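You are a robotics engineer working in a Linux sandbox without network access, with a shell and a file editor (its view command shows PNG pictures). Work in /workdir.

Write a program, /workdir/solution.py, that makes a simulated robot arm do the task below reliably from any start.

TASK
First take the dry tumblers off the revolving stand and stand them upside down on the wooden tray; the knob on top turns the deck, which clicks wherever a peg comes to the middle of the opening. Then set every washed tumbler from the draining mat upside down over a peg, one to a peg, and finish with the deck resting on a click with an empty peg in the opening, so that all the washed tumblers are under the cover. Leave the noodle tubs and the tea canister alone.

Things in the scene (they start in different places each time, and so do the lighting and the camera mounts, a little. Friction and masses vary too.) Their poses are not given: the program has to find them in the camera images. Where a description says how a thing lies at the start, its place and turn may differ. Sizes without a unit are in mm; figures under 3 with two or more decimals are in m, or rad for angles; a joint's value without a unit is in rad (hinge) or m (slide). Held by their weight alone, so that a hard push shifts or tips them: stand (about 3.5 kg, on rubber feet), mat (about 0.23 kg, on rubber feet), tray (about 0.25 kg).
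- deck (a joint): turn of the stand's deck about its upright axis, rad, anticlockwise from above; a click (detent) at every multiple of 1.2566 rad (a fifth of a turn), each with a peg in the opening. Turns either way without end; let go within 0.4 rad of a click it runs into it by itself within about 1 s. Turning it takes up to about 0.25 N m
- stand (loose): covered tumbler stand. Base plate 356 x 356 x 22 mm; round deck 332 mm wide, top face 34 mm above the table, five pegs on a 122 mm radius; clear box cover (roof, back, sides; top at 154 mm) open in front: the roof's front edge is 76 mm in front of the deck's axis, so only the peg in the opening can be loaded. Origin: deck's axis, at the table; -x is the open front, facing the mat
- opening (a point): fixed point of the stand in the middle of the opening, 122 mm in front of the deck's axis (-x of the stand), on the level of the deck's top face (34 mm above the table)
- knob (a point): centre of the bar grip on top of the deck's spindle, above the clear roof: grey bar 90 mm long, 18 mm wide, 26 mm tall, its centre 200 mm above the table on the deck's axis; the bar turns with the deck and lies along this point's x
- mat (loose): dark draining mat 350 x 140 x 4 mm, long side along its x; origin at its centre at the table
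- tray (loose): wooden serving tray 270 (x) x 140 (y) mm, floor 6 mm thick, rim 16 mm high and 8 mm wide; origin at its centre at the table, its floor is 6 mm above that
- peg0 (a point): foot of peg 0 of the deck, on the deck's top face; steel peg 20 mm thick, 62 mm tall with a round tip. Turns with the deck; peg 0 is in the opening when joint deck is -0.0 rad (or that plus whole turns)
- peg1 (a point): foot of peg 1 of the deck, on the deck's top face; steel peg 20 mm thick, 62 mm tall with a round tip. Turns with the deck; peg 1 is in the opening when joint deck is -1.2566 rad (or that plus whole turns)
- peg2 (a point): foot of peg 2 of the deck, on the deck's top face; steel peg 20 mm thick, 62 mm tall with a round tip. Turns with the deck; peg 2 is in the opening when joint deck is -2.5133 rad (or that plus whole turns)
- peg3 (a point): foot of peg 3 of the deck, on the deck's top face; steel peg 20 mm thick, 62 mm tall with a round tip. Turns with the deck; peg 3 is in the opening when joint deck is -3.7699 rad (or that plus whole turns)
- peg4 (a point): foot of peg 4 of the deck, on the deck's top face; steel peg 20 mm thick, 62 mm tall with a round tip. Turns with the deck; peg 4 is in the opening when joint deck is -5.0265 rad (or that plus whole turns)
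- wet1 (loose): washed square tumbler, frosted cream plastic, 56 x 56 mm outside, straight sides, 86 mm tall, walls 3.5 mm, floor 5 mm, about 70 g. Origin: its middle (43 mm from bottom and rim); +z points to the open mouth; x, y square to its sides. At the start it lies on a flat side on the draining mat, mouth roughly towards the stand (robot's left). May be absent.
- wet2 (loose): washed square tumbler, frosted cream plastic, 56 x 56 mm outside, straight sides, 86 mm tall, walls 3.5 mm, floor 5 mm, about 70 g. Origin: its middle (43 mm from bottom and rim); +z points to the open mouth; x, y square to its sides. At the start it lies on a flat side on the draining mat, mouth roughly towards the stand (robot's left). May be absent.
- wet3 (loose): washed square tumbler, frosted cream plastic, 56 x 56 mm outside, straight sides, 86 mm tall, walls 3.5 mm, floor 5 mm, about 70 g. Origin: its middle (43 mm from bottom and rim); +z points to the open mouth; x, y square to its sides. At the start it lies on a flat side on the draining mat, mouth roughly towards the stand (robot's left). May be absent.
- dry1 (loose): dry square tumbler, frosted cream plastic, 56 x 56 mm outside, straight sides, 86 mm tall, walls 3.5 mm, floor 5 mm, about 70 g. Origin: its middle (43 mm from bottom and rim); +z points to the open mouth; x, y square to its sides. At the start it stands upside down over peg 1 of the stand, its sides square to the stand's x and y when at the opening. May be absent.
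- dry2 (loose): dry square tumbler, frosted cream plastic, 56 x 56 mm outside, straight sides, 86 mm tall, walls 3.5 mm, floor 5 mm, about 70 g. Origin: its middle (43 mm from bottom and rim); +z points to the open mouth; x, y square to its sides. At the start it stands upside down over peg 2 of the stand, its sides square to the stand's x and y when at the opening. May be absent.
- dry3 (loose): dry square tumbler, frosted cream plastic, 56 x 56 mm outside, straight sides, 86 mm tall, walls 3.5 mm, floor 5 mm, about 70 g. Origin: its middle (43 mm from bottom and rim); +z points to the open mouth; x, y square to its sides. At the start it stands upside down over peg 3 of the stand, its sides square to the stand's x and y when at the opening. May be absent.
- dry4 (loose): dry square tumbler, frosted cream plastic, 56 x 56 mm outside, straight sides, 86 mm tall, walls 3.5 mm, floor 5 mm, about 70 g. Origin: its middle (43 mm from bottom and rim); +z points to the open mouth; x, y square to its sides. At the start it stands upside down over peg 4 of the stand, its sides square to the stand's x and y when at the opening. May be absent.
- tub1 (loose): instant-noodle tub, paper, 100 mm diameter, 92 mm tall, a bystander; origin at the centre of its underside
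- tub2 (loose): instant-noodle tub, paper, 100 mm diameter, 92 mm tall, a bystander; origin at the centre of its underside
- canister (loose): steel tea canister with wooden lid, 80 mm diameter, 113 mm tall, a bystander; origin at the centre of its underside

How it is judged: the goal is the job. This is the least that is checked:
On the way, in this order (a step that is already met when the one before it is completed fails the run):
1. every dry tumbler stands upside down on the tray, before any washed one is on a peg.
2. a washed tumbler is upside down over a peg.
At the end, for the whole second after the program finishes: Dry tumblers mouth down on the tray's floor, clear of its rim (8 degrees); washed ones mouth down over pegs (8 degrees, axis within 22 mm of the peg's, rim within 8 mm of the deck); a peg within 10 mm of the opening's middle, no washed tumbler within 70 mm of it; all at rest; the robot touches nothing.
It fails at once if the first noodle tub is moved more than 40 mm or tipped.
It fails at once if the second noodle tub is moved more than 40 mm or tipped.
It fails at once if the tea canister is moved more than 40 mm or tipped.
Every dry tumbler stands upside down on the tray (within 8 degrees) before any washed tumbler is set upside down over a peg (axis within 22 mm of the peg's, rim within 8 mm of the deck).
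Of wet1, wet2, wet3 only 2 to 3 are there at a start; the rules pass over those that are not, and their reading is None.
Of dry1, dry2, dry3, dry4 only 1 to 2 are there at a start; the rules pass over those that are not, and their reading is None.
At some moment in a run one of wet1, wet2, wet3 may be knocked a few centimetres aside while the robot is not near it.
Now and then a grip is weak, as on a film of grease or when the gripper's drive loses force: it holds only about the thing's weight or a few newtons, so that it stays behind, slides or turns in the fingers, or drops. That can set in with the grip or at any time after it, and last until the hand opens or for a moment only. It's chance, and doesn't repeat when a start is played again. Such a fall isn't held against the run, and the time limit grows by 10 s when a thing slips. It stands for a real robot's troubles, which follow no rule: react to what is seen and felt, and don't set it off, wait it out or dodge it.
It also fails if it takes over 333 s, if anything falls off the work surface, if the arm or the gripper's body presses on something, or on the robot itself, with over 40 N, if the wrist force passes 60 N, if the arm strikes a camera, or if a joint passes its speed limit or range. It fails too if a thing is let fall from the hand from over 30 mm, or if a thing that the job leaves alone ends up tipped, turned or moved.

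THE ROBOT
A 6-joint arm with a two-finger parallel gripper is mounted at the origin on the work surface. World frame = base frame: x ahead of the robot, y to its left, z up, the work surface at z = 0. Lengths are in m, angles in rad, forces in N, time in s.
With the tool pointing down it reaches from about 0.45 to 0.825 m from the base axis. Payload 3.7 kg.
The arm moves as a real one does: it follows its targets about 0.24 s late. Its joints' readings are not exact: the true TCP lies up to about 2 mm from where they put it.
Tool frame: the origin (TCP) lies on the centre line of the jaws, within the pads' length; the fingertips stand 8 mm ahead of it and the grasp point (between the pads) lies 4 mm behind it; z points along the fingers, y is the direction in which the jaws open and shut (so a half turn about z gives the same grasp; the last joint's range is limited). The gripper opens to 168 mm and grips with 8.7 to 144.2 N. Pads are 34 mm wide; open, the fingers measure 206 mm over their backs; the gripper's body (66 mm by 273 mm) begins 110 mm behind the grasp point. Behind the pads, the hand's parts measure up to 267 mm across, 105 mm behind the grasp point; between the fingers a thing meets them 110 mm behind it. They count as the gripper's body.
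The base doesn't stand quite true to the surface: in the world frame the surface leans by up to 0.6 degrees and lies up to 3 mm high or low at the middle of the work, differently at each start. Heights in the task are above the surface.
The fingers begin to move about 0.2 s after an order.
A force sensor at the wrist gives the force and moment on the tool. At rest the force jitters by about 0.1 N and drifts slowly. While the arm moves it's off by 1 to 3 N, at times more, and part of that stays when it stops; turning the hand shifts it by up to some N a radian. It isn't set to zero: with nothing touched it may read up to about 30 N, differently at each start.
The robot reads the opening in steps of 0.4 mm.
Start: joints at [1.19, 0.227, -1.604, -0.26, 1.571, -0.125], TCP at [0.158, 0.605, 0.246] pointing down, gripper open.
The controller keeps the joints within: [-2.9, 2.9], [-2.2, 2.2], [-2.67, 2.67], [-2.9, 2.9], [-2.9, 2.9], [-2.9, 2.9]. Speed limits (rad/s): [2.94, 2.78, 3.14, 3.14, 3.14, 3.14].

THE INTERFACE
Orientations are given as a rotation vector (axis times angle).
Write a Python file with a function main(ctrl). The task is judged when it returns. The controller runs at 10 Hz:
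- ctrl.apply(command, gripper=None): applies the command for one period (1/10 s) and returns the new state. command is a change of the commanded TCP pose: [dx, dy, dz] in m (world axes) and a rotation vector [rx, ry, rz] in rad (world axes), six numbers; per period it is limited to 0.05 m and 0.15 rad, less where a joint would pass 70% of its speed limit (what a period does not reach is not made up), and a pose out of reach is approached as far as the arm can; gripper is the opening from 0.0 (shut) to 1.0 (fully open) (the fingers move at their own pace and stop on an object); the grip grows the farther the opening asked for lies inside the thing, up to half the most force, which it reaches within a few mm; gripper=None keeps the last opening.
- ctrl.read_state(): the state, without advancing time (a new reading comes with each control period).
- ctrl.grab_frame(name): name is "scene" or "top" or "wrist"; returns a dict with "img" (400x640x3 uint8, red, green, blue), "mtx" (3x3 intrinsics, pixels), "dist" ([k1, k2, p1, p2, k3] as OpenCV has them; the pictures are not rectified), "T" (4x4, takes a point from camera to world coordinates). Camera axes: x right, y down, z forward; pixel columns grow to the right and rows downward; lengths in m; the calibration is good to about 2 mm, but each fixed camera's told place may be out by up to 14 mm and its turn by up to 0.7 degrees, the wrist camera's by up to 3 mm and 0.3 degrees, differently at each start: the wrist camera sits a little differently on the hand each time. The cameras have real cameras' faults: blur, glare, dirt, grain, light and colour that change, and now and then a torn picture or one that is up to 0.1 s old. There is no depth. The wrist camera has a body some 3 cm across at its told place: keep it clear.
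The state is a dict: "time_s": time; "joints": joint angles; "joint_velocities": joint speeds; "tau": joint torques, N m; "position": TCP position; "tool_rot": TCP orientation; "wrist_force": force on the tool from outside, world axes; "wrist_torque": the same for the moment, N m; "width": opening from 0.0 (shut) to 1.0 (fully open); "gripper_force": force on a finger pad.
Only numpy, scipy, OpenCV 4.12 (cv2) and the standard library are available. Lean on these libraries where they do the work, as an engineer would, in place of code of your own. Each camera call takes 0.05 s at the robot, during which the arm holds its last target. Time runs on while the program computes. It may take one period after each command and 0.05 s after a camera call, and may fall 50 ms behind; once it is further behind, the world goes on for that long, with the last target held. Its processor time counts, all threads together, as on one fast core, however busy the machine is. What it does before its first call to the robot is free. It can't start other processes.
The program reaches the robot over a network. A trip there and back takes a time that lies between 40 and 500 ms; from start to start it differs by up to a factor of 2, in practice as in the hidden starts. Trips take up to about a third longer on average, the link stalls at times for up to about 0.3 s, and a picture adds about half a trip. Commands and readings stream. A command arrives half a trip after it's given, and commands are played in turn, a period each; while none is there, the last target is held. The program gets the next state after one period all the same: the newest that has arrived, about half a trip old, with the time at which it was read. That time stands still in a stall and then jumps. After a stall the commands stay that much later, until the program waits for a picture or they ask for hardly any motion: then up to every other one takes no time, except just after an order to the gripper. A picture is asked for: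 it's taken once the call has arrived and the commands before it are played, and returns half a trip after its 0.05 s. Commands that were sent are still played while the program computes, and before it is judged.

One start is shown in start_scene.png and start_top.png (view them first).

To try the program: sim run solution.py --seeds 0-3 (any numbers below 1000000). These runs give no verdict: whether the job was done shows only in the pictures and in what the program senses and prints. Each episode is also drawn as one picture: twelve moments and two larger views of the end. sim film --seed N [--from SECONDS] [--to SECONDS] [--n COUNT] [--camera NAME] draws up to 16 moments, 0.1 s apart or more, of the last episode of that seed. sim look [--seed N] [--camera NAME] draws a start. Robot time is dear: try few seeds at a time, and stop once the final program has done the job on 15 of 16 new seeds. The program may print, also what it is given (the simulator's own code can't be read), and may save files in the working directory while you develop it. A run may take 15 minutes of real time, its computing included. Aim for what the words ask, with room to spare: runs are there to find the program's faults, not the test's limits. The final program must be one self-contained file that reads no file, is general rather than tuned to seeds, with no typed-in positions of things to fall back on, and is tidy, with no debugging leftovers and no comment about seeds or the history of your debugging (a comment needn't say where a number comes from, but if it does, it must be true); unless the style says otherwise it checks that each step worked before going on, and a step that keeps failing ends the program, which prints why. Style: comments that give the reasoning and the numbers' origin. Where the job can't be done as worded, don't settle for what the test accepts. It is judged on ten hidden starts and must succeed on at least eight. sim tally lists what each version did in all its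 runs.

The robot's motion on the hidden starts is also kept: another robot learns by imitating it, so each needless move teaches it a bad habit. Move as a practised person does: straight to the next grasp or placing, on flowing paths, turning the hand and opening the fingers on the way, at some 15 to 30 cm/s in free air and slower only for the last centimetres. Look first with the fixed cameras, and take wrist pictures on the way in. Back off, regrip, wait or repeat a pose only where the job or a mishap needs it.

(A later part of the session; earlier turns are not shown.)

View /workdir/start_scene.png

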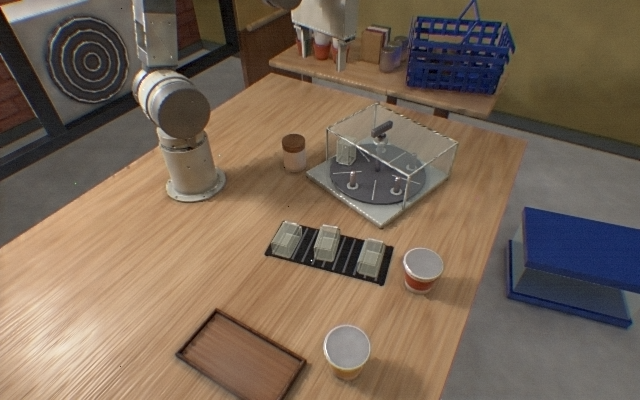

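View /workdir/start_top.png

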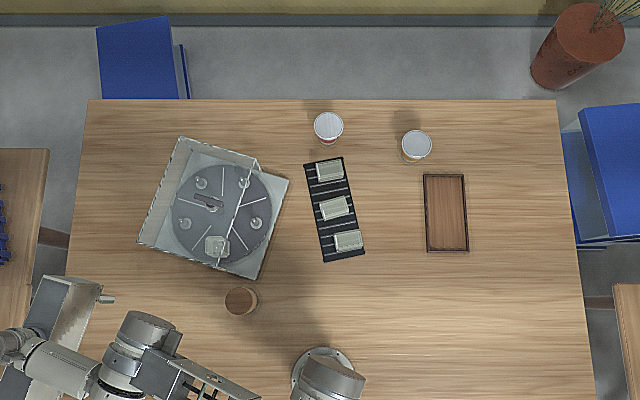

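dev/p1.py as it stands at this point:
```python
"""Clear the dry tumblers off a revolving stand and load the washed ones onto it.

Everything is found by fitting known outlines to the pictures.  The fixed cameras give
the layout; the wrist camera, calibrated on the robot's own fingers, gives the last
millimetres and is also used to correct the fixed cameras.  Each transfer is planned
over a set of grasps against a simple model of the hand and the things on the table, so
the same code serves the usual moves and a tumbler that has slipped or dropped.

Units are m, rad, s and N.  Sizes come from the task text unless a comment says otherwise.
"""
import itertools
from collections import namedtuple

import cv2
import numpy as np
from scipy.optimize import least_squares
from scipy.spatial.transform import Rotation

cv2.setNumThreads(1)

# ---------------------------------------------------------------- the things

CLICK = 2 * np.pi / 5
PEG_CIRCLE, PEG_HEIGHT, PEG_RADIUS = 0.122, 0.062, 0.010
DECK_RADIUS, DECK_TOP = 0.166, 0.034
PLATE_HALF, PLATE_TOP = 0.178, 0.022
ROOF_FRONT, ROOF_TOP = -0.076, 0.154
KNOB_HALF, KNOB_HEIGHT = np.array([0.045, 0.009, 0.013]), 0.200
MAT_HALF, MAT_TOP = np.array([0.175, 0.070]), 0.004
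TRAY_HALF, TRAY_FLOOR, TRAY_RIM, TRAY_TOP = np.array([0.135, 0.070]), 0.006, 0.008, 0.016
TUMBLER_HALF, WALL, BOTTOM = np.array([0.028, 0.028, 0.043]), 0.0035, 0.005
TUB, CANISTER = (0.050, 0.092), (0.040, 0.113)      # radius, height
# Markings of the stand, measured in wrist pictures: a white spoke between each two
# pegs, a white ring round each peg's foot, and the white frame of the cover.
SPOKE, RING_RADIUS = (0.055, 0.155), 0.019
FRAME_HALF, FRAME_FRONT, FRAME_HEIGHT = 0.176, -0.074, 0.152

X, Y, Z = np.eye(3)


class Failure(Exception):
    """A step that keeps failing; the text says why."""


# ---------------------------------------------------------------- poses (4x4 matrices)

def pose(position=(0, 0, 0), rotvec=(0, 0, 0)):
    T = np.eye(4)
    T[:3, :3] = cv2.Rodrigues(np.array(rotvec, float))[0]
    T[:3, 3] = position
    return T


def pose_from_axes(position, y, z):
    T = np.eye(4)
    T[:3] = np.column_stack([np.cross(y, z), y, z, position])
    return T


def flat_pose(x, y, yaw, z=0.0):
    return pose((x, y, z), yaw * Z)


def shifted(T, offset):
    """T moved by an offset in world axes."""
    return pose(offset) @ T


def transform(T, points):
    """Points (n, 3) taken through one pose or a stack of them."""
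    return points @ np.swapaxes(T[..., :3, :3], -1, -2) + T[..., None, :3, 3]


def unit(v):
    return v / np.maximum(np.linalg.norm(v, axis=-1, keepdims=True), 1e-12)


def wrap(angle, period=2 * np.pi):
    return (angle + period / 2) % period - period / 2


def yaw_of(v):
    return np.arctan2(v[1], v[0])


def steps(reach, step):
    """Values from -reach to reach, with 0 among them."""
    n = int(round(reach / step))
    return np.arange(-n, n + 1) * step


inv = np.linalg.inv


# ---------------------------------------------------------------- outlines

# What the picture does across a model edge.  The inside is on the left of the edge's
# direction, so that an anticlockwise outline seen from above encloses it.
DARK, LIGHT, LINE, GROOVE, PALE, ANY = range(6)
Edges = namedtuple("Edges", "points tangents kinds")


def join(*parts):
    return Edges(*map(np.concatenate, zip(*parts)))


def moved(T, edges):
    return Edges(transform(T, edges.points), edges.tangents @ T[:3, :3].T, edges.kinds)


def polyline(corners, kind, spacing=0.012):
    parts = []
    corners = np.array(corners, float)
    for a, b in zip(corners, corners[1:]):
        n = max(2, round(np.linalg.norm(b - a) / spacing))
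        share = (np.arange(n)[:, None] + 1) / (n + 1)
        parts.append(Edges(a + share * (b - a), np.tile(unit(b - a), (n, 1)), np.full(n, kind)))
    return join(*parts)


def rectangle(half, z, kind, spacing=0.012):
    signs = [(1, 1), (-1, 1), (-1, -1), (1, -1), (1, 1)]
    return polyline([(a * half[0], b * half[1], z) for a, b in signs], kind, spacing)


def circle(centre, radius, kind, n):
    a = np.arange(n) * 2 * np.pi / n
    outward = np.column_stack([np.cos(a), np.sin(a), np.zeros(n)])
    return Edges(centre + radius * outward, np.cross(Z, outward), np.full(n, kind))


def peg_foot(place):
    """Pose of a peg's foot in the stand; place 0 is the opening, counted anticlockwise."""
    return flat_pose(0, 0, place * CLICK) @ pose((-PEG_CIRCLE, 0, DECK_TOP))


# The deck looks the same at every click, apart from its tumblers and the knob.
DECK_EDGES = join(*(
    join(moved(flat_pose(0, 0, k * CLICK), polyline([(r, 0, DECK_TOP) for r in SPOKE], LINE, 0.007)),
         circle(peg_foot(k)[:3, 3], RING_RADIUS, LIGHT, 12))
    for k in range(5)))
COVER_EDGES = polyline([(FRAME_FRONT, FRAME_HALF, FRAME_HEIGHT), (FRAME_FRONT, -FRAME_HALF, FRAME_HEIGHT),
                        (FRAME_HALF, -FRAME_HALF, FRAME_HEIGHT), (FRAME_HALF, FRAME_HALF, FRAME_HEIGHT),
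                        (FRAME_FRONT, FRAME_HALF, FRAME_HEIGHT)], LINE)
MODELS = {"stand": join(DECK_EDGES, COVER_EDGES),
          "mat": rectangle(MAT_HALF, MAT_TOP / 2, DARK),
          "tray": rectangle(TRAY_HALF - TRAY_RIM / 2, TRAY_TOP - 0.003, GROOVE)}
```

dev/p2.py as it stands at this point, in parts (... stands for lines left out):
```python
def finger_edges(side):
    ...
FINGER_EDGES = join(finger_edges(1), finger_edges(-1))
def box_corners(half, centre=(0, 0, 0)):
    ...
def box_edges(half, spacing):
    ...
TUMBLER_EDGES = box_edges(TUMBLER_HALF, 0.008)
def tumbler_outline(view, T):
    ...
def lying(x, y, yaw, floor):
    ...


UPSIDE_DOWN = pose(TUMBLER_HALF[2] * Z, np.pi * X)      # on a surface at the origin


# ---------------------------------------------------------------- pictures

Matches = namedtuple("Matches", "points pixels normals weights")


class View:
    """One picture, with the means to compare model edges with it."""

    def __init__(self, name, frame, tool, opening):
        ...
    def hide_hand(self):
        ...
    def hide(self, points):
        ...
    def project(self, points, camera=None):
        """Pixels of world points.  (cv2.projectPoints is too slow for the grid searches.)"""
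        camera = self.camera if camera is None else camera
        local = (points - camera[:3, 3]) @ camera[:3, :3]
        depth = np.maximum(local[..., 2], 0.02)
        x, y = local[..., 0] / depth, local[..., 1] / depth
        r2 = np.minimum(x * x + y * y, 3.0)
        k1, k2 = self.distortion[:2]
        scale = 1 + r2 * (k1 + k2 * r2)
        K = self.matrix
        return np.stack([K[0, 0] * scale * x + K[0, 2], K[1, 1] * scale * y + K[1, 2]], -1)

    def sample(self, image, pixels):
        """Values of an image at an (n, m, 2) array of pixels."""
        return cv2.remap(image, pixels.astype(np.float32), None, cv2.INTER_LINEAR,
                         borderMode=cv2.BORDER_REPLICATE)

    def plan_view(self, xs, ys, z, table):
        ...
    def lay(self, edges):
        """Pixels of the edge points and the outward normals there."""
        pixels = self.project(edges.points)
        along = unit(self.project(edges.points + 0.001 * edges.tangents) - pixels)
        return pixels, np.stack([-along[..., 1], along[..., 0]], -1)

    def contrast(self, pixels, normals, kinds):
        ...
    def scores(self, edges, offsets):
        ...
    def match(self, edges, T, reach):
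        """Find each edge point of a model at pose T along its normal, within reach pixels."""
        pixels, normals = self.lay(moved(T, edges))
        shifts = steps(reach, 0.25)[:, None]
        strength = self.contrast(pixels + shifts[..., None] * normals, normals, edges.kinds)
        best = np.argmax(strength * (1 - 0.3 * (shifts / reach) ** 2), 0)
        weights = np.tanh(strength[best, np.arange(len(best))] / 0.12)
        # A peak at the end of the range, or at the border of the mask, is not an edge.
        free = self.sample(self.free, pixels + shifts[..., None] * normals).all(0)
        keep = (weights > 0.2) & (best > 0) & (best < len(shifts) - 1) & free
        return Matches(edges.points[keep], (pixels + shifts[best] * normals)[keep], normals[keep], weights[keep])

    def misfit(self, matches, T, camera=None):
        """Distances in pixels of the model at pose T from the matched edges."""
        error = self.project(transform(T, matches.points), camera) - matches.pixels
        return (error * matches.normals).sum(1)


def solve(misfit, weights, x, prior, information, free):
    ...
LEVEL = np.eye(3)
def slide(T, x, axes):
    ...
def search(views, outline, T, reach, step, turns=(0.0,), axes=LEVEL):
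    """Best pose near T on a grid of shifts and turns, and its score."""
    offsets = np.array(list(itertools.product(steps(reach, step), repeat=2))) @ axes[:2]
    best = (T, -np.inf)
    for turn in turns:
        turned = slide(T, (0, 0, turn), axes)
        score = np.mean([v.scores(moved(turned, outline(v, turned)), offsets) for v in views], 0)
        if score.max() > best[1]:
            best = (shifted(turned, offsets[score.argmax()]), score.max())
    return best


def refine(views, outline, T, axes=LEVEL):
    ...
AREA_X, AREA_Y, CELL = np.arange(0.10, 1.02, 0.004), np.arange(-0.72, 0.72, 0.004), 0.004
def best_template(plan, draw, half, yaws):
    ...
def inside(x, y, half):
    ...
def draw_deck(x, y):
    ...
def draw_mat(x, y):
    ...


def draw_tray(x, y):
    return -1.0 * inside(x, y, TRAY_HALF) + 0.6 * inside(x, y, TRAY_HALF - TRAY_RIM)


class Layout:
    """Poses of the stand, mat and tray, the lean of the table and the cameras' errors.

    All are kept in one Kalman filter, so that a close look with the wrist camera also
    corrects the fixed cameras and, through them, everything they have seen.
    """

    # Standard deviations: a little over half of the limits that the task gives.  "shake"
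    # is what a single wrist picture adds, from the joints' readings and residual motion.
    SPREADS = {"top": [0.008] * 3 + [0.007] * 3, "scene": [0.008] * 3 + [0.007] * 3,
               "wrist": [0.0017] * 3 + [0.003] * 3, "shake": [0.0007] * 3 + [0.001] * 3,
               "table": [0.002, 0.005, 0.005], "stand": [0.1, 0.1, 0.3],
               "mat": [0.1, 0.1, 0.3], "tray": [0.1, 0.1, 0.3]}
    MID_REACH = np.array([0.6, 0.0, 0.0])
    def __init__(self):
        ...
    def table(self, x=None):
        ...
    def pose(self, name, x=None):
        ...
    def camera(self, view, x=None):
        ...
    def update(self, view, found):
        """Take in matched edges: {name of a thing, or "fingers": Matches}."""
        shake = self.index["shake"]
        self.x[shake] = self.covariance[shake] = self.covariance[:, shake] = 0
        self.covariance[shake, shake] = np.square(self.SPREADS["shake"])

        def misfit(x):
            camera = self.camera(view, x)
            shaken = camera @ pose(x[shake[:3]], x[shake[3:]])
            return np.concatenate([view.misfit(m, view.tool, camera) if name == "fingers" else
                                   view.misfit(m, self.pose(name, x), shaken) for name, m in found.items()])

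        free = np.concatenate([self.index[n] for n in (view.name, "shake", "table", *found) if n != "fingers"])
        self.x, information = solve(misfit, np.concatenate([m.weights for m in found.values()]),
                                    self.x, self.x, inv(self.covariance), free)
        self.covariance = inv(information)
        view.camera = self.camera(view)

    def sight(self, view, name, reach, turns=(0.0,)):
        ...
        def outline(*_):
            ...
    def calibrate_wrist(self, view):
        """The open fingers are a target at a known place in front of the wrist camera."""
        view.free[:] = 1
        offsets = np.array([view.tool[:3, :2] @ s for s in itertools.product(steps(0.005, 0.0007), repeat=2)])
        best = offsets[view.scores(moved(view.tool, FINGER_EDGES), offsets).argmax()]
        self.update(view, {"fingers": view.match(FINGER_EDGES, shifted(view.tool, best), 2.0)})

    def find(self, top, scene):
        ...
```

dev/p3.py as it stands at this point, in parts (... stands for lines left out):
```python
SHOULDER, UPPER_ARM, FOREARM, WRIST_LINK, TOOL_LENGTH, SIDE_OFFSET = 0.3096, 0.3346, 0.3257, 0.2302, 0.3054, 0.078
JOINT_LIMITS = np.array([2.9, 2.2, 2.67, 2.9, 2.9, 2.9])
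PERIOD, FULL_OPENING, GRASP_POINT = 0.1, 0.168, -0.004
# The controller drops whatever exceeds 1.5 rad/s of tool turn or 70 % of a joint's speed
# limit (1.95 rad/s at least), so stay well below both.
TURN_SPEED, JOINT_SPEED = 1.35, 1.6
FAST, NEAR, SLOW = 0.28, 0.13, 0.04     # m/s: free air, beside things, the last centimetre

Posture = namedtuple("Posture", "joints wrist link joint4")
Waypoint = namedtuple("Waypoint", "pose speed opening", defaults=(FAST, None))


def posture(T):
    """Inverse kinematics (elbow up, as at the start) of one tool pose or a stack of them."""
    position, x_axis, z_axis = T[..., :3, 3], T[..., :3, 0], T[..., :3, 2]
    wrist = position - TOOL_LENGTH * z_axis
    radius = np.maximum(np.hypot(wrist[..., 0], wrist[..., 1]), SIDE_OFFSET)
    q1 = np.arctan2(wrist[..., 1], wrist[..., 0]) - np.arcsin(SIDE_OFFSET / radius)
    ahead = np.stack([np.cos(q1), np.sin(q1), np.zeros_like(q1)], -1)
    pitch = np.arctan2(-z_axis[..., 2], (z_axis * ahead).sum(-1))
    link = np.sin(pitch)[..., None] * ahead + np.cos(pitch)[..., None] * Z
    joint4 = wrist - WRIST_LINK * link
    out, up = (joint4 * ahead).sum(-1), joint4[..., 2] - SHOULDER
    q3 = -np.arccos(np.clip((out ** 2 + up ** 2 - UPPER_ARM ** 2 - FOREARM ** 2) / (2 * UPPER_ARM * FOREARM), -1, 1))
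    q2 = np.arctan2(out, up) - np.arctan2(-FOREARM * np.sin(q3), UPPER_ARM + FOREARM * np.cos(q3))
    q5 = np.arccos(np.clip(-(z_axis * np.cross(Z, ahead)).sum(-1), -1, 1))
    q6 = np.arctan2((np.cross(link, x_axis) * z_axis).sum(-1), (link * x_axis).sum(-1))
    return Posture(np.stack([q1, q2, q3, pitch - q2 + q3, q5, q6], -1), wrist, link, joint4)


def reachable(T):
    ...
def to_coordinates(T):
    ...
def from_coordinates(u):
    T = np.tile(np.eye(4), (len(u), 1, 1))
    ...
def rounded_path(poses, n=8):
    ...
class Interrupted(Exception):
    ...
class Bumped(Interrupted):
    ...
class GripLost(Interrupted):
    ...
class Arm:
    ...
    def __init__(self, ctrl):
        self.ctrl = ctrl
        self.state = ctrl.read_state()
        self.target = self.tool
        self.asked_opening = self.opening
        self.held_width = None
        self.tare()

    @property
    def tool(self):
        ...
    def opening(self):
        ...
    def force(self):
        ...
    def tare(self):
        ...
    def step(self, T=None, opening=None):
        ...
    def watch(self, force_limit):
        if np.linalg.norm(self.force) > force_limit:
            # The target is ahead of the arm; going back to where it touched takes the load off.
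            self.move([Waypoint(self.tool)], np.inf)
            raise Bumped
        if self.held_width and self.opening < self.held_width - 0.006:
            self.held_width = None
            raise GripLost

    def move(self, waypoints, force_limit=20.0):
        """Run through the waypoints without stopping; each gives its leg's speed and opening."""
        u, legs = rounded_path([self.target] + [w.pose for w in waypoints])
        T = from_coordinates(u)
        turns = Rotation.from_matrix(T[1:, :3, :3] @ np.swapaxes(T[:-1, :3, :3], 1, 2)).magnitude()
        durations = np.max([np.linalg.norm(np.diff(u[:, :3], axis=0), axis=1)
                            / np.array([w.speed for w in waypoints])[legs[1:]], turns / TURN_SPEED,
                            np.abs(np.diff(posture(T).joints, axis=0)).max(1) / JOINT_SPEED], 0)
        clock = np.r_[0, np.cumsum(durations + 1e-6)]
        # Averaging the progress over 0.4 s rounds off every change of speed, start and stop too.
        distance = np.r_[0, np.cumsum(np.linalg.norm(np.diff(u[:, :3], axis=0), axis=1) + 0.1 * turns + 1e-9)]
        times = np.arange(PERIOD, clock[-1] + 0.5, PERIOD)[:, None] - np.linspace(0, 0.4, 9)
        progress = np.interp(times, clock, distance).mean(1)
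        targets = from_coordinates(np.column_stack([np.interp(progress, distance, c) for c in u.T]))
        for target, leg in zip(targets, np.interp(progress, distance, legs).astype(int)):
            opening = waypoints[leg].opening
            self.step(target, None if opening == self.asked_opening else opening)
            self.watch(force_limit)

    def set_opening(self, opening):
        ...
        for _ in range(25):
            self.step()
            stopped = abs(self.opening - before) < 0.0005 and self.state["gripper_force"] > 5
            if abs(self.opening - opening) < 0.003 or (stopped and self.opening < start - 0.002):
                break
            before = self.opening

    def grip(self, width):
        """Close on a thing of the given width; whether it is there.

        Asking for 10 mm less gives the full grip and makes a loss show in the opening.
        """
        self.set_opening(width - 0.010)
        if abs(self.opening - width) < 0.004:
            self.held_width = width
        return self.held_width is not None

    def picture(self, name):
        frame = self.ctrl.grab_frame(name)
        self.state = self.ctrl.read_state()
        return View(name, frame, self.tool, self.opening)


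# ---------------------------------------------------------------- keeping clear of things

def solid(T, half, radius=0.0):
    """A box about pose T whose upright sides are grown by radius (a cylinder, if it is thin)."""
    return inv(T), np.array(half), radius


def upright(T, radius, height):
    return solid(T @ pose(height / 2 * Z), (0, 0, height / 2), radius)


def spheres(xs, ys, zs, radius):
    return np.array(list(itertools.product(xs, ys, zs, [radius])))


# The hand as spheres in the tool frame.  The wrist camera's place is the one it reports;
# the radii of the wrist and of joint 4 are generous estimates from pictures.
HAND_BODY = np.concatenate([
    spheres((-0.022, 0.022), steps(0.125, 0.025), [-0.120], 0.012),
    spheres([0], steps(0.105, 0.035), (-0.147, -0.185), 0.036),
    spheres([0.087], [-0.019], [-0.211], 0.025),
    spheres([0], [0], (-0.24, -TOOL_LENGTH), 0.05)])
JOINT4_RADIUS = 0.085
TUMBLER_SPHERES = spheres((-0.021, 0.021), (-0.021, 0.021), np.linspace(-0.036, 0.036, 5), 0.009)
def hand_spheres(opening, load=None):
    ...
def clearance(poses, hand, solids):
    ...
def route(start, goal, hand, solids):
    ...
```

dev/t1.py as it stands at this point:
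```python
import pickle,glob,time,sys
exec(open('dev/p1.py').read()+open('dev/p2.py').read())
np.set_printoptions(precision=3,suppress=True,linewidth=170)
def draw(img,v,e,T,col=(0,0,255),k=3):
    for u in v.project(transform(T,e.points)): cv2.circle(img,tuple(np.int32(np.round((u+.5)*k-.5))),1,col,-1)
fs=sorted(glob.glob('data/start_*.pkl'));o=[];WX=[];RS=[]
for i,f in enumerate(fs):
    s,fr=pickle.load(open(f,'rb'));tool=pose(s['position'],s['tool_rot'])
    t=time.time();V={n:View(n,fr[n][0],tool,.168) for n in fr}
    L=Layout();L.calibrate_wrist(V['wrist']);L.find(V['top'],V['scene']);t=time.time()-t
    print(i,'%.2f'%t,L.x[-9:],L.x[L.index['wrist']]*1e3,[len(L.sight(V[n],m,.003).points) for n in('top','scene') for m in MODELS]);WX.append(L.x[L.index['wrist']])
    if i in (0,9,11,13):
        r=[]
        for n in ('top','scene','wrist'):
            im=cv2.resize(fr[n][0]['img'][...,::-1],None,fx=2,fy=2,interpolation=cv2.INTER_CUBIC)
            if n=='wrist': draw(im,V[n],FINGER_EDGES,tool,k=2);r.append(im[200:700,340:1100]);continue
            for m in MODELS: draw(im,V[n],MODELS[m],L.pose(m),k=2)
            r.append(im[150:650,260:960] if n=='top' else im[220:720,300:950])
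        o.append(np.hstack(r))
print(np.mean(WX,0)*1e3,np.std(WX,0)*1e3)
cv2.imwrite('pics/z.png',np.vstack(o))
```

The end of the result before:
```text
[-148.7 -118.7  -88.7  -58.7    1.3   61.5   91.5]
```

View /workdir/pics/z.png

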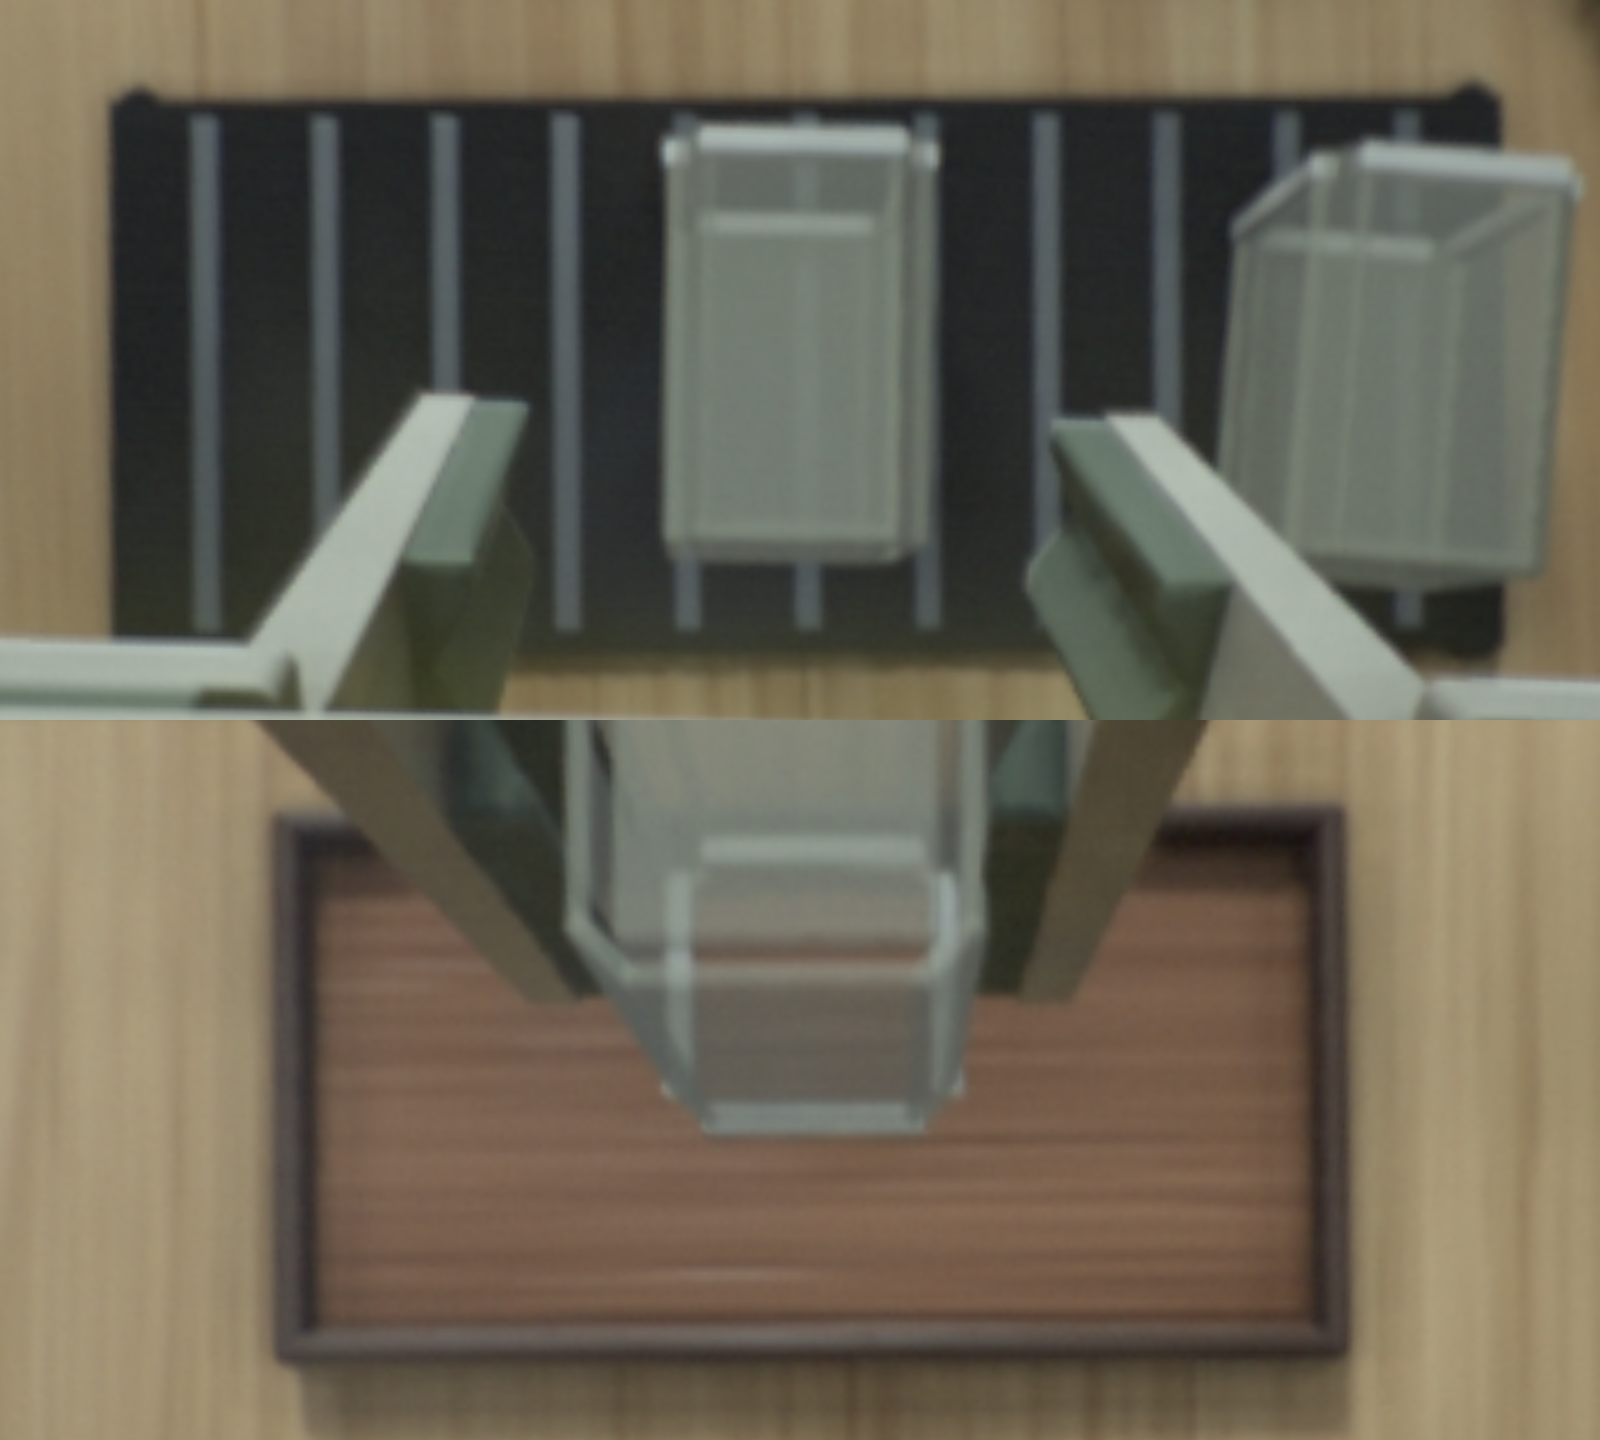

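```bash
cd /workdir; cat > dev/p1.py <<'E'
"""Clear the dry tumblers off a revolving stand and load the washed ones onto it.

Everything is found by fitting known outlines to the pictures.  The fixed cameras give
the layout; the wrist camera, calibrated on the robot's own fingers, gives the last
millimetres and also corrects the fixed cameras.  Each transfer is planned over a set of
grasps against a simple model of the hand and of the things on the table, so the same
code serves the usual moves and a tumbler that has slipped or dropped.

A washed tumbler is turned mouth down without a regrip: the hand takes it slanting
towards its mouth, and half a turn of the last joint then brings the mouth round.

Units are m, rad, s and N.  Sizes come from the task text unless a comment says otherwise.
"""
import itertools
from collections import namedtuple

import cv2
import numpy as np
from numpy.linalg import inv, norm
from scipy.optimize import linear_sum_assignment
from scipy.spatial.transform import Rotation

cv2.setNumThreads(1)

# ---------------------------------------------------------------- the things

CLICK = 2 * np.pi / 5
PEG_CIRCLE, PEG_HEIGHT, PEG_RADIUS = 0.122, 0.062, 0.010
DECK_RADIUS, DECK_TOP = 0.166, 0.034
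PLATE_HALF, PLATE_TOP = np.array([0.178, 0.178]), 0.022
ROOF_FRONT, ROOF_TOP = -0.076, 0.154
KNOB_HALF, KNOB_HEIGHT = np.array([0.045, 0.009, 0.013]), 0.200
MAT_HALF, MAT_TOP = np.array([0.175, 0.070]), 0.004
TRAY_HALF, TRAY_FLOOR, TRAY_RIM, TRAY_TOP = np.array([0.135, 0.070]), 0.006, 0.008, 0.016
TUMBLER_HALF, WALL = np.array([0.028, 0.028, 0.043]), 0.0035
BALANCE_POINT = -0.0065     # along the tumbler's axis; follows from its wall and floor thickness
TUB, CANISTER = (0.050, 0.092), (0.040, 0.113)      # radius, height
# Measured in wrist pictures: the deck's white spokes (inner and outer radius), the white
# rings round the pegs, the cover's white frame, the mat's stripes, the tumblers' chamfers.
SPOKE, RING_RADIUS = (0.055, 0.155), 0.019
FRAME_HALF, FRAME_FRONT, FRAME_HEIGHT = 0.176, -0.074, 0.152
STRIPE_PITCH, STRIPE_HALF = 0.030, 0.063
CHAMFER = 0.008

X, Y, Z = np.eye(3)


class Failure(Exception):
    """A step that keeps failing; the text says why."""


# ---------------------------------------------------------------- poses (4x4 matrices)

def pose(position=(0, 0, 0), rotvec=(0, 0, 0)):
    T = np.eye(4)
    T[:3, :3] = cv2.Rodrigues(np.array(rotvec, float))[0]
    T[:3, 3] = position
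    return T


def flat_pose(x, y, yaw, z=0.0):
    return pose((x, y, z), yaw * Z)


def shifted(T, offset):
    """T moved by an offset in world axes."""
    return pose(offset) @ T


def transform(T, points):
    """Points (n, 3) taken through one pose or a stack of them."""
    return points @ np.swapaxes(T[..., :3, :3], -1, -2) + T[..., None, :3, 3]


def apart(A, B):
    """Distance and angle between two poses."""
    return norm(A[:3, 3] - B[:3, 3]), Rotation.from_matrix(A[:3, :3] @ B[:3, :3].T).magnitude()


def unit(v):
    return v / np.maximum(norm(v, axis=-1, keepdims=True), 1e-12)


def wrap(angle, period=2 * np.pi):
    return (angle + period / 2) % period - period / 2


def steps(reach, step):
    """Values from -reach to reach, with 0 among them."""
    n = int(round(reach / step))
    return np.arange(-n, n + 1) * step


def grid(*axes):
    return np.stack(np.meshgrid(*axes, indexing="ij"), -1).reshape(-1, len(axes))


def inside(x, y, half):
    return (np.abs(x) < half[0]) & (np.abs(y) < half[1])


def peg_foot(peg):
    """Pose of a peg's foot on the deck."""
    return flat_pose(0, 0, peg * CLICK) @ pose((-PEG_CIRCLE, 0, DECK_TOP))


# A tumbler at rest on a surface at the origin; when lying, its mouth is towards +x.
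UPSIDE_DOWN = pose(TUMBLER_HALF[2] * Z, np.pi * X)
UPRIGHT = pose(TUMBLER_HALF[2] * Z)
LYING = pose(TUMBLER_HALF[0] * Z, np.pi / 2 * Y)
QUARTER_TURNS = [flat_pose(0, 0, k * np.pi / 2) for k in range(4)]
POINTING_DOWN = pose(rotvec=np.pi * X)      # the tool, with the wrist camera towards +x


# ---------------------------------------------------------------- outlines

# What a picture shows at a model point: a step to a darker or a lighter inside, a step to
# a cream inside, any step, a thin light line, or (not an edge) cream colour.  The inside
# is left of the tangent, so an anticlockwise outline seen from above encloses it.
DARK, LIGHT, PALE, ANY, LINE, CREAM = range(6)
Edges = namedtuple("Edges", "points tangents kinds")


def join(*parts):
    return Edges(*map(np.concatenate, zip(*parts)))


def moved(T, edges):
    return Edges(transform(T, edges.points), edges.tangents @ T[:3, :3].T, edges.kinds)


def polyline(corners, kind, spacing=0.012):
    parts = []
    corners = np.array(corners, float)
    for a, b in zip(corners, corners[1:]):
        n = max(1, round(norm(b - a) / spacing))
        share = (np.arange(n)[:, None] + 1) / (n + 1)
        parts.append(Edges(a + share * (b - a), np.tile(unit(b - a), (n, 1)), np.full(n, kind)))
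    return join(*parts)


def circle(centre, radius, kind, n):
    a = np.arange(n) * 2 * np.pi / n
    outward = np.column_stack([np.cos(a), np.sin(a), np.zeros(n)])
    return Edges(centre + radius * outward, np.cross(Z, outward), np.full(n, kind))


def rectangle(half):
    return np.array([(1, 1), (-1, 1), (-1, -1), (1, -1)]) * half[:2]


class Prism:
    """A convex solid, made of an anticlockwise polygon between two heights."""

    def __init__(self, polygon, bottom, top, kind, spacing):
        corners = np.column_stack([polygon, np.zeros(len(polygon))])
        following = np.roll(corners, -1, 0)
        faces = unit(np.cross(following - corners, Z))
        parts, left, right = [], [], []
        for a, b, face, next_face in zip(corners, following, faces, np.roll(faces, -1, 0)):
            for ends, on_left, on_right in (((a + top * Z, b + top * Z), Z, face),
                                            ((a + bottom * Z, b + bottom * Z), face, -Z),
                                            ((b + bottom * Z, b + top * Z), face, next_face)):
                parts.append(polyline(ends, kind, spacing))
                left += [on_left] * len(parts[-1].kinds)
                right += [on_right] * len(parts[-1].kinds)
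        self.edges, self.left, self.right = join(*parts), np.array(left), np.array(right)

    def silhouette(self, view, T):
        """The edges between a face that the camera sees and one that it does not."""
        points, tangents, kinds = self.edges
        to_camera = (view.camera[:3, 3] - T[:3, 3]) @ T[:3, :3] - points
        sees_left, sees_right = (self.left * to_camera).sum(1) > 0, (self.right * to_camera).sum(1) > 0
        keep = sees_left != sees_right
        return Edges(points[keep], (tangents * np.where(sees_left, 1, -1)[:, None])[keep], kinds[keep])


DECK_EDGES = join(*(
    join(moved(flat_pose(0, 0, peg * CLICK), polyline([(r, 0, DECK_TOP) for r in SPOKE], LINE, 0.007)),
         circle(peg_foot(peg)[:3, 3], RING_RADIUS, LIGHT, 12))
    for peg in range(5)))
COVER_EDGES = polyline([(x, side * FRAME_HALF, FRAME_HEIGHT) for x, side in (
    (FRAME_FRONT, 1), (FRAME_FRONT, -1), (FRAME_HALF, -1), (FRAME_HALF, 1), (FRAME_FRONT, 1))], LINE)
STRIPES = join(*(polyline([(x, -STRIPE_HALF, MAT_TOP), (x, STRIPE_HALF, MAT_TOP)], LINE, 0.02)
                 for x in steps(5 * STRIPE_PITCH, STRIPE_PITCH)))
MAT = Prism(rectangle(MAT_HALF), 0, MAT_TOP, DARK, 0.012)
TRAY = Prism(rectangle(TRAY_HALF), 0, TRAY_TOP, DARK, 0.010)
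KNOB = Prism(rectangle(KNOB_HALF), KNOB_HEIGHT - KNOB_HALF[2], KNOB_HEIGHT + KNOB_HALF[2], ANY, 0.005)

TUMBLER_SIDE = np.array([(TUMBLER_HALF[0], y, 0) for y in (CHAMFER - TUMBLER_HALF[1], TUMBLER_HALF[1] - CHAMFER)])
TUMBLER = Prism(np.concatenate([transform(turn, TUMBLER_SIDE)[:, :2] for turn in QUARTER_TURNS]),
                -TUMBLER_HALF[2], TUMBLER_HALF[2], PALE, 0.007)
# The rim is a light band that shows through the walls and tells the mouth from the floor.
TUMBLER_RIM = join(*(moved(turn, polyline(TUMBLER_SIDE + (-WALL / 2, 0, TUMBLER_HALF[2] - WALL / 2), LINE, 0.007))
                     for turn in QUARTER_TURNS))
CORE_POINTS = grid((-0.016, 0.016), (-0.016, 0.016), steps(0.032, 0.008))
TUMBLER_CORE = Edges(CORE_POINTS, np.tile(Z, (len(CORE_POINTS), 1)), np.full(len(CORE_POINTS), CREAM))


def tumbler_edges(view, T):
    """The rim is too thin to count on in the fixed cameras."""
    silhouette = TUMBLER.silhouette(view, T)
    return join(silhouette, TUMBLER_RIM) if view.name == "wrist" else silhouette


def tumbler_model(view, T):
    return join(tumbler_edges(view, T), TUMBLER_CORE)


# Outline of a fully open finger in the tool frame, fitted to wrist pictures of 16 starts.
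FINGER = np.array([(0.0166, 0.1017, -0.060), (0.0154, 0.1010, 0.008), (0.0132, 0.0834, 0.008),
                   (-0.0019, 0.0901, 0.008), (-0.0158, 0.0833, 0.008), (-0.0159, 0.0832, -0.025)])
FINGER_EDGES = join(*(polyline(FINGER * (1, side, 1), ANY, 0.003) for side in (1, -1)))
E
cat > dev/p2.py <<'E'


# ---------------------------------------------------------------- pictures

Matches = namedtuple("Matches", "points pixels normals weights")
RELATIVE, WARMTH, YELLOWNESS, BRIGHTNESS = range(4)
CLEAR_CONTRAST = 0.15       # well above the grain, and less than most true edges show


class View:
    """One picture, with the means to compare models with it."""

    def __init__(self, name, frame):
        self.name = name
        self.matrix, self.distortion = np.array(frame["mtx"]), np.array(frame["dist"])
        self.told = self.camera = np.array(frame["T"])
        self.tool = None        # for the wrist camera: the tool's pose when the picture was taken
        self.unrest = 0.0       # and how far the arm then still was from its target
        # Warmth sets grey and cream apart from wood, yellowness sets cream apart from grey.
        # Ratios keep contrasts independent of the exposure; the 25 tames noise in the dark.
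        red, green, blue = cv2.split(cv2.GaussianBlur(frame["img"].astype(np.float32), (0, 0), 0.8) + 25)
        grey = (red + green + blue) / 3
        self.image = cv2.merge([grey / cv2.blur(grey, (31, 31)),
                                cv2.GaussianBlur(cv2.log(2 * red / (green + blue)), (0, 0), 0.6),
                                cv2.GaussianBlur(cv2.log(green / blue), (0, 0), 1.2), cv2.log(grey)])
        self.cream = np.zeros_like(grey)
        self.free = np.zeros(grey.shape, np.uint8)      # 0 where something is in the way
        self.free[3:-3, 3:-3] = 1
        self.gap = 2.5 if name == "wrist" else 1.5      # px from an edge to its two sides

    def project(self, points, camera=None):
        """Pixels of world points.  (cv2.projectPoints is too slow for the grid searches.)"""
        camera = self.camera if camera is None else camera
        local = (points - camera[:3, 3]) @ camera[:3, :3]
        depth = np.maximum(local[..., 2], 0.02)
        x, y = local[..., 0] / depth, local[..., 1] / depth
        r2 = np.minimum(x * x + y * y, 3.0)
        k1, k2 = self.distortion[:2]        # these cameras report no other distortion
        scale = 1 + r2 * (k1 + k2 * r2)
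        K = self.matrix
        return np.stack([K[0, 0] * scale * x + K[0, 2], K[1, 1] * scale * y + K[1, 2]], -1)

    def fill(self, image, points, value):
        """Paint the convex hull of world points into an image."""
        cv2.fillConvexPoly(image, cv2.convexHull(self.project(points).round().astype(np.int32)), value)

    def hide(self, points):
        self.fill(self.free, points, 0)

    @staticmethod
    def sample(image, pixels):
        """Values of an image at an (n, m, 2) array of pixels."""
        return cv2.remap(image, pixels.astype(np.float32), None, cv2.INTER_LINEAR,
                         borderMode=cv2.BORDER_REPLICATE)

    def share_seen(self, points):
        return self.sample(self.free, self.project(points)[None]).mean()

    def lay(self, edges):
        """Pixels of the edge points and the outward normals there."""
        pixels = self.project(edges.points)
        along = unit(self.project(edges.points + 0.001 * edges.tangents) - pixels)
        return pixels, np.stack([-along[..., 1], along[..., 0]], -1)

    def contrast(self, pixels, normals, kinds):
        """How strongly the picture shows what each kind of point expects, at (n, m, 2) pixels."""
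        result = np.empty(pixels.shape[:2], np.float32)
        for kind in np.unique(kinds):
            k = kinds == kind
            if kind == CREAM:
                result[:, k] = 2 * CLEAR_CONTRAST * (self.sample(self.cream, pixels[:, k]) - 0.4)
                continue
            outer, inner = (self.sample(self.image, pixels[:, k] + side * self.gap * normals[k]) for side in (1, -1))
            lighter, cooler = inner[..., RELATIVE] - outer[..., RELATIVE], outer[..., WARMTH] - inner[..., WARMTH]
            if kind == LINE:
                middle = self.sample(self.image, pixels[:, k])[..., RELATIVE]
                result[:, k] = 2 * middle - inner[..., RELATIVE] - outer[..., RELATIVE] - 0.5 * np.abs(lighter)
            elif kind == PALE:      # lighter than the mat and the deck, cooler than wood
                result[:, k] = np.maximum(lighter, -0.3 * lighter) + 1.5 * np.maximum(cooler, 0.3 * cooler)
            elif kind == ANY:
                result[:, k] = np.hypot(lighter, 1.5 * cooler)
            else:
                result[:, k] = lighter if kind == LIGHT else -lighter
        return result

    def scores(self, edges, offsets):
        """Mean evidence (up to 1) for the model moved by each world offset."""
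        pixels = self.project(edges.points + offsets[:, None])
        evidence = np.tanh(self.contrast(pixels, self.lay(edges)[1], edges.kinds) / CLEAR_CONTRAST)
        # Hidden points count as middling, so that a fit neither seeks nor shuns them.
        return np.where(self.sample(self.free, pixels), evidence, 0.35).mean(1)

    def match(self, edges, T, reach):
        """Find each edge point of a model at pose T along its normal, within reach pixels."""
        pixels, normals = self.lay(moved(T, edges))
        shifts = steps(reach, 0.25)[:, None]
        probes = pixels + shifts[..., None] * normals
        strength = self.contrast(probes, normals, edges.kinds)
        best = np.argmax(strength * (1 - 0.2 * (shifts / reach) ** 2), 0)
        weights = np.tanh(strength[best, np.arange(len(best))] / CLEAR_CONTRAST)
        # A maximum at the end of the range is only the flank of something else.
        keep = ((weights > 0.2) & (best > 0) & (best < len(shifts) - 1) & (edges.kinds != CREAM)
                & self.sample(self.free, probes).all(0))
        return Matches(edges.points[keep], (pixels + shifts[best] * normals)[keep], normals[keep], weights[keep])

    def misfit(self, matches, T, camera=None):
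        """Distances in pixels of the model at pose T from the matched edges."""
        error = self.project(transform(T, matches.points), camera) - matches.pixels
        return (error * matches.normals).sum(1)


def solve(misfit, weights, prior, information, free):
    """Robust fit of parameters under a Gaussian prior: the estimate and its information.

    misfit(x) is in pixels and depends on x[free] only.  It is nearly linear, so a single
    Jacobian serves a few reweighted steps, which is fast enough to run while the arm waits.
    """
    x = prior.copy()
    error = misfit(x)
    jacobian = np.zeros((len(error), len(x)))
    for i in free:
        jacobian[:, i] = (misfit(x + 1e-6 * (np.arange(len(x)) == i)) - error) / 1e-6
    for outlier_scale in (20.0, 4.0, 1.5, 0.8, 0.8, 0.8):
        weighted = jacobian.T * (weights / (1 + (error / outlier_scale) ** 2))
        total = information + weighted @ jacobian
        x -= np.linalg.solve(total, weighted @ error + information @ (x - prior))
        error = misfit(x)
    return x, total


def in_plane(axes):
    """The freedoms to shift along the first two axes and turn about the third."""
    return np.array([np.r_[axes[0], 0, 0, 0], np.r_[axes[1], 0, 0, 0], np.r_[0, 0, 0, axes[2]]])


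ON_TABLE, IN_SPACE = in_plane((X, Y, Z)), np.eye(6)


def nudged(T, change):
    """T shifted by change[:3] and turned about its own origin by change[3:], in world axes."""
    result = pose(rotvec=change[3:]) @ T
    result[:3, 3] = T[:3, 3] + change[:3]
    return result


def search(views, model, T, reach, step, turns=(0.0,), freedoms=ON_TABLE):
    """Best pose near T on a grid of shifts and turns, and its score."""
    offsets = grid(steps(reach, step), steps(reach, step)) @ freedoms[:2, :3]
    best = (T, -np.inf)
    for turn in turns:
        turned = nudged(T, turn * freedoms[2])
        scores = np.mean([view.scores(moved(turned, model(view, turned)), offsets) for view in views], 0)
        if scores.max() > best[1]:
            best = (shifted(turned, offsets[scores.argmax()]), scores.max())
    return best


def score(views, model, T):
    return search(views, model, T, 0, 1)[1]


def refine(views, model, T, freedoms=ON_TABLE):
    """Pull a roughly right pose onto the edges; the prior is about one step of a search grid."""
    spreads = norm(freedoms * np.repeat([0.004, 0.06], 3), axis=1)
    for reach in (4.0, 2.5):
        found = [view.match(model(view, T), T, reach) for view in views]

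        def misfit(x):
            return np.concatenate([v.misfit(m, nudged(T, x @ freedoms)) for v, m in zip(views, found)])

        x, _ = solve(misfit, np.concatenate([m.weights for m in found]),
                     np.zeros(len(spreads)), np.diag(spreads ** -2), range(len(spreads)))
        T = nudged(T, x @ freedoms)
    return T


# ---------------------------------------------------------------- the layout

# Plan views cover the part of the table that the arm can work on, and a margin round it.
CELL = 0.004
AREA_X, AREA_Y = np.arange(0.10, 1.04, CELL), np.arange(-0.72, 0.72, CELL)
AREA = np.stack(np.broadcast_arrays(AREA_X[:, None], AREA_Y, 0.0), -1)


def high_pass(image):
    return image - cv2.GaussianBlur(image, (0, 0), 6)


def correlate(plan, draw, half, yaws):
    """Match a drawing to a plan view at each yaw: x, y and yaw of the best match."""
    u, v = np.meshgrid(steps(half, CELL), steps(half, CELL), indexing="ij")
    best = (-np.inf,)
    for yaw in yaws:
        c, s = np.cos(yaw), np.sin(yaw)
        template = high_pass(cv2.GaussianBlur(draw(c * u + s * v, c * v - s * u).astype(np.float32), (0, 0), 0.8))
        _, peak, _, (j, i) = cv2.minMaxLoc(cv2.matchTemplate(plan, template, cv2.TM_CCOEFF_NORMED))
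        best = max(best, (peak, AREA_X[i + len(u) // 2], AREA_Y[j + len(u) // 2], yaw))
    return best[1:]


def draw_deck(x, y):
    r, a = np.hypot(x, y), wrap(np.arctan2(y, x), CLICK)
    spoke = (np.abs(r * a) < 0.003) & (r > SPOKE[0]) & (r < SPOKE[1])
    ring = np.hypot(r - PEG_CIRCLE, r * (CLICK / 2 - np.abs(a))) < RING_RADIUS
    return (r > DECK_RADIUS) + 1.0 * spoke + 0.5 * ring


def draw_mat(x, y):
    return -1.0 * inside(x, y, MAT_HALF) + 0.5 * inside(x, y, MAT_HALF - 0.02)


def draw_tray(x, y):
    return -1.0 * inside(x, y, TRAY_HALF) + 0.6 * inside(x, y, TRAY_HALF - TRAY_RIM)


class Layout:
    """Poses of the stand, mat and tray, the lean of the table and the cameras' errors.

    All are kept in one Kalman filter, so that a close look with the wrist camera also
    corrects the fixed cameras and, through them, everything they have seen.
    """

    # Standard deviations: a little over half of the limits that the task gives.  "shake"
    # is what one picture adds on its own, from the joints' readings and from the optics.
    SPREADS = {"top": [0.008] * 3 + [0.007] * 3, "scene": [0.008] * 3 + [0.007] * 3,
               "wrist": [0.0017] * 3 + [0.003] * 3, "shake": [0.0007] * 3 + [0.001] * 3,
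               "table": [0.002, 0.005, 0.005], "stand": [0.1, 0.1, 0.3],
               "mat": [0.1, 0.1, 0.3], "tray": [0.1, 0.1, 0.3]}
    MID_REACH = np.array([0.6, 0.0, 0.0])
    THINGS = ("stand", "mat", "tray")

    def __init__(self):
        ends = np.cumsum([len(s) for s in self.SPREADS.values()])
        self.index = {name: np.arange(end - len(s), end) for (name, s), end in zip(self.SPREADS.items(), ends)}
        self.x = np.zeros(ends[-1])
        self.covariance = np.diag(np.concatenate(list(self.SPREADS.values())) ** 2)
        self.deck_angle = 0.0       # counted from the click on which the deck starts

    def pose(self, name, x=None):
        x = self.x if x is None else x
        if name == "table":
            height, roll, pitch = x[self.index[name]]
            return pose(self.MID_REACH + height * Z, (roll, pitch, 0)) @ pose(-self.MID_REACH)
        if name == "deck":
            return self.pose("stand", x) @ flat_pose(0, 0, self.deck_angle)
        return self.pose("table", x) @ flat_pose(*x[self.index[name]])

    def camera(self, view, x=None):
        error = (self.x if x is None else x)[self.index[view.name]]
        return view.told @ pose(error[:3], error[3:])

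    def model(self, name):
        if name == "stand":
            edges = join(moved(flat_pose(0, 0, self.deck_angle), DECK_EDGES), COVER_EDGES)
            return lambda view, T: edges
        if name == "mat":
            return lambda view, T: join(MAT.silhouette(view, T), STRIPES)
        return TRAY.silhouette

    def local(self, name, point):
        return transform(inv(self.pose(name)), np.array([point]))[0]

    def floor(self, point):
        """Level pose on the surface that is beneath a world point."""
        on_stand = self.local("stand", point)
        height = (DECK_TOP if norm(on_stand[:2]) < DECK_RADIUS else
                  PLATE_TOP if inside(*on_stand[:2], PLATE_HALF) else
                  MAT_TOP if inside(*self.local("mat", point)[:2], MAT_HALF) else
                  TRAY_FLOOR if inside(*self.local("tray", point)[:2], TRAY_HALF) else 0.0)
        return self.pose("table") @ flat_pose(*self.local("table", point)[:2], 0, height)

    def update(self, view, found):
        """Take in matched edges: {name of a thing, or "fingers": Matches}."""
        shake = self.index["shake"]
        self.x[shake] = self.covariance[shake] = self.covariance[:, shake] = 0
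        self.covariance[shake, shake] = np.square(self.SPREADS["shake"]) + np.repeat([view.unrest ** 2, 0], 3)

        def misfit(x):
            camera = self.camera(view, x)
            shaken = camera @ pose(x[shake[:3]], x[shake[3:]])
            return np.concatenate([view.misfit(m, view.tool, camera) if name == "fingers" else
                                   view.misfit(m, self.pose(name, x), shaken) for name, m in found.items()])

        free = np.concatenate([self.index[n] for n in (view.name, "shake", "table", *found) if n != "fingers"])
        self.x, information = solve(misfit, np.concatenate([m.weights for m in found.values()]),
                                    self.x, inv(self.covariance), free)
        self.covariance = inv(information)
        view.camera = self.camera(view) @ pose(self.x[shake[:3]], self.x[shake[3:]])

    def sight(self, view, names, reach, turns=(0.0,)):
        """Look for things within reach of their known poses and update; the names of those found."""
        view.camera, found = self.camera(view), {}
        for name in names:
            model, T = self.model(name), self.pose(name)
            edges = model(view, T)
            in_view = view.share_seen(transform(T, edges.points)) * len(edges.points)
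            if in_view > 30:
                T = refine([view], model, search([view], model, T, reach, 0.003, turns)[0])
                matches = view.match(edges, T, 3.0)
                if (np.abs(view.misfit(matches, T)) < 1.5).sum() > 0.4 * in_view:
                    found[name] = matches
        if found:
            self.update(view, found)
        return set(found)

    def allow_for_touch(self, name):
        """A thing that has been handled may have crept by a millimetre."""
        index = self.index[name]
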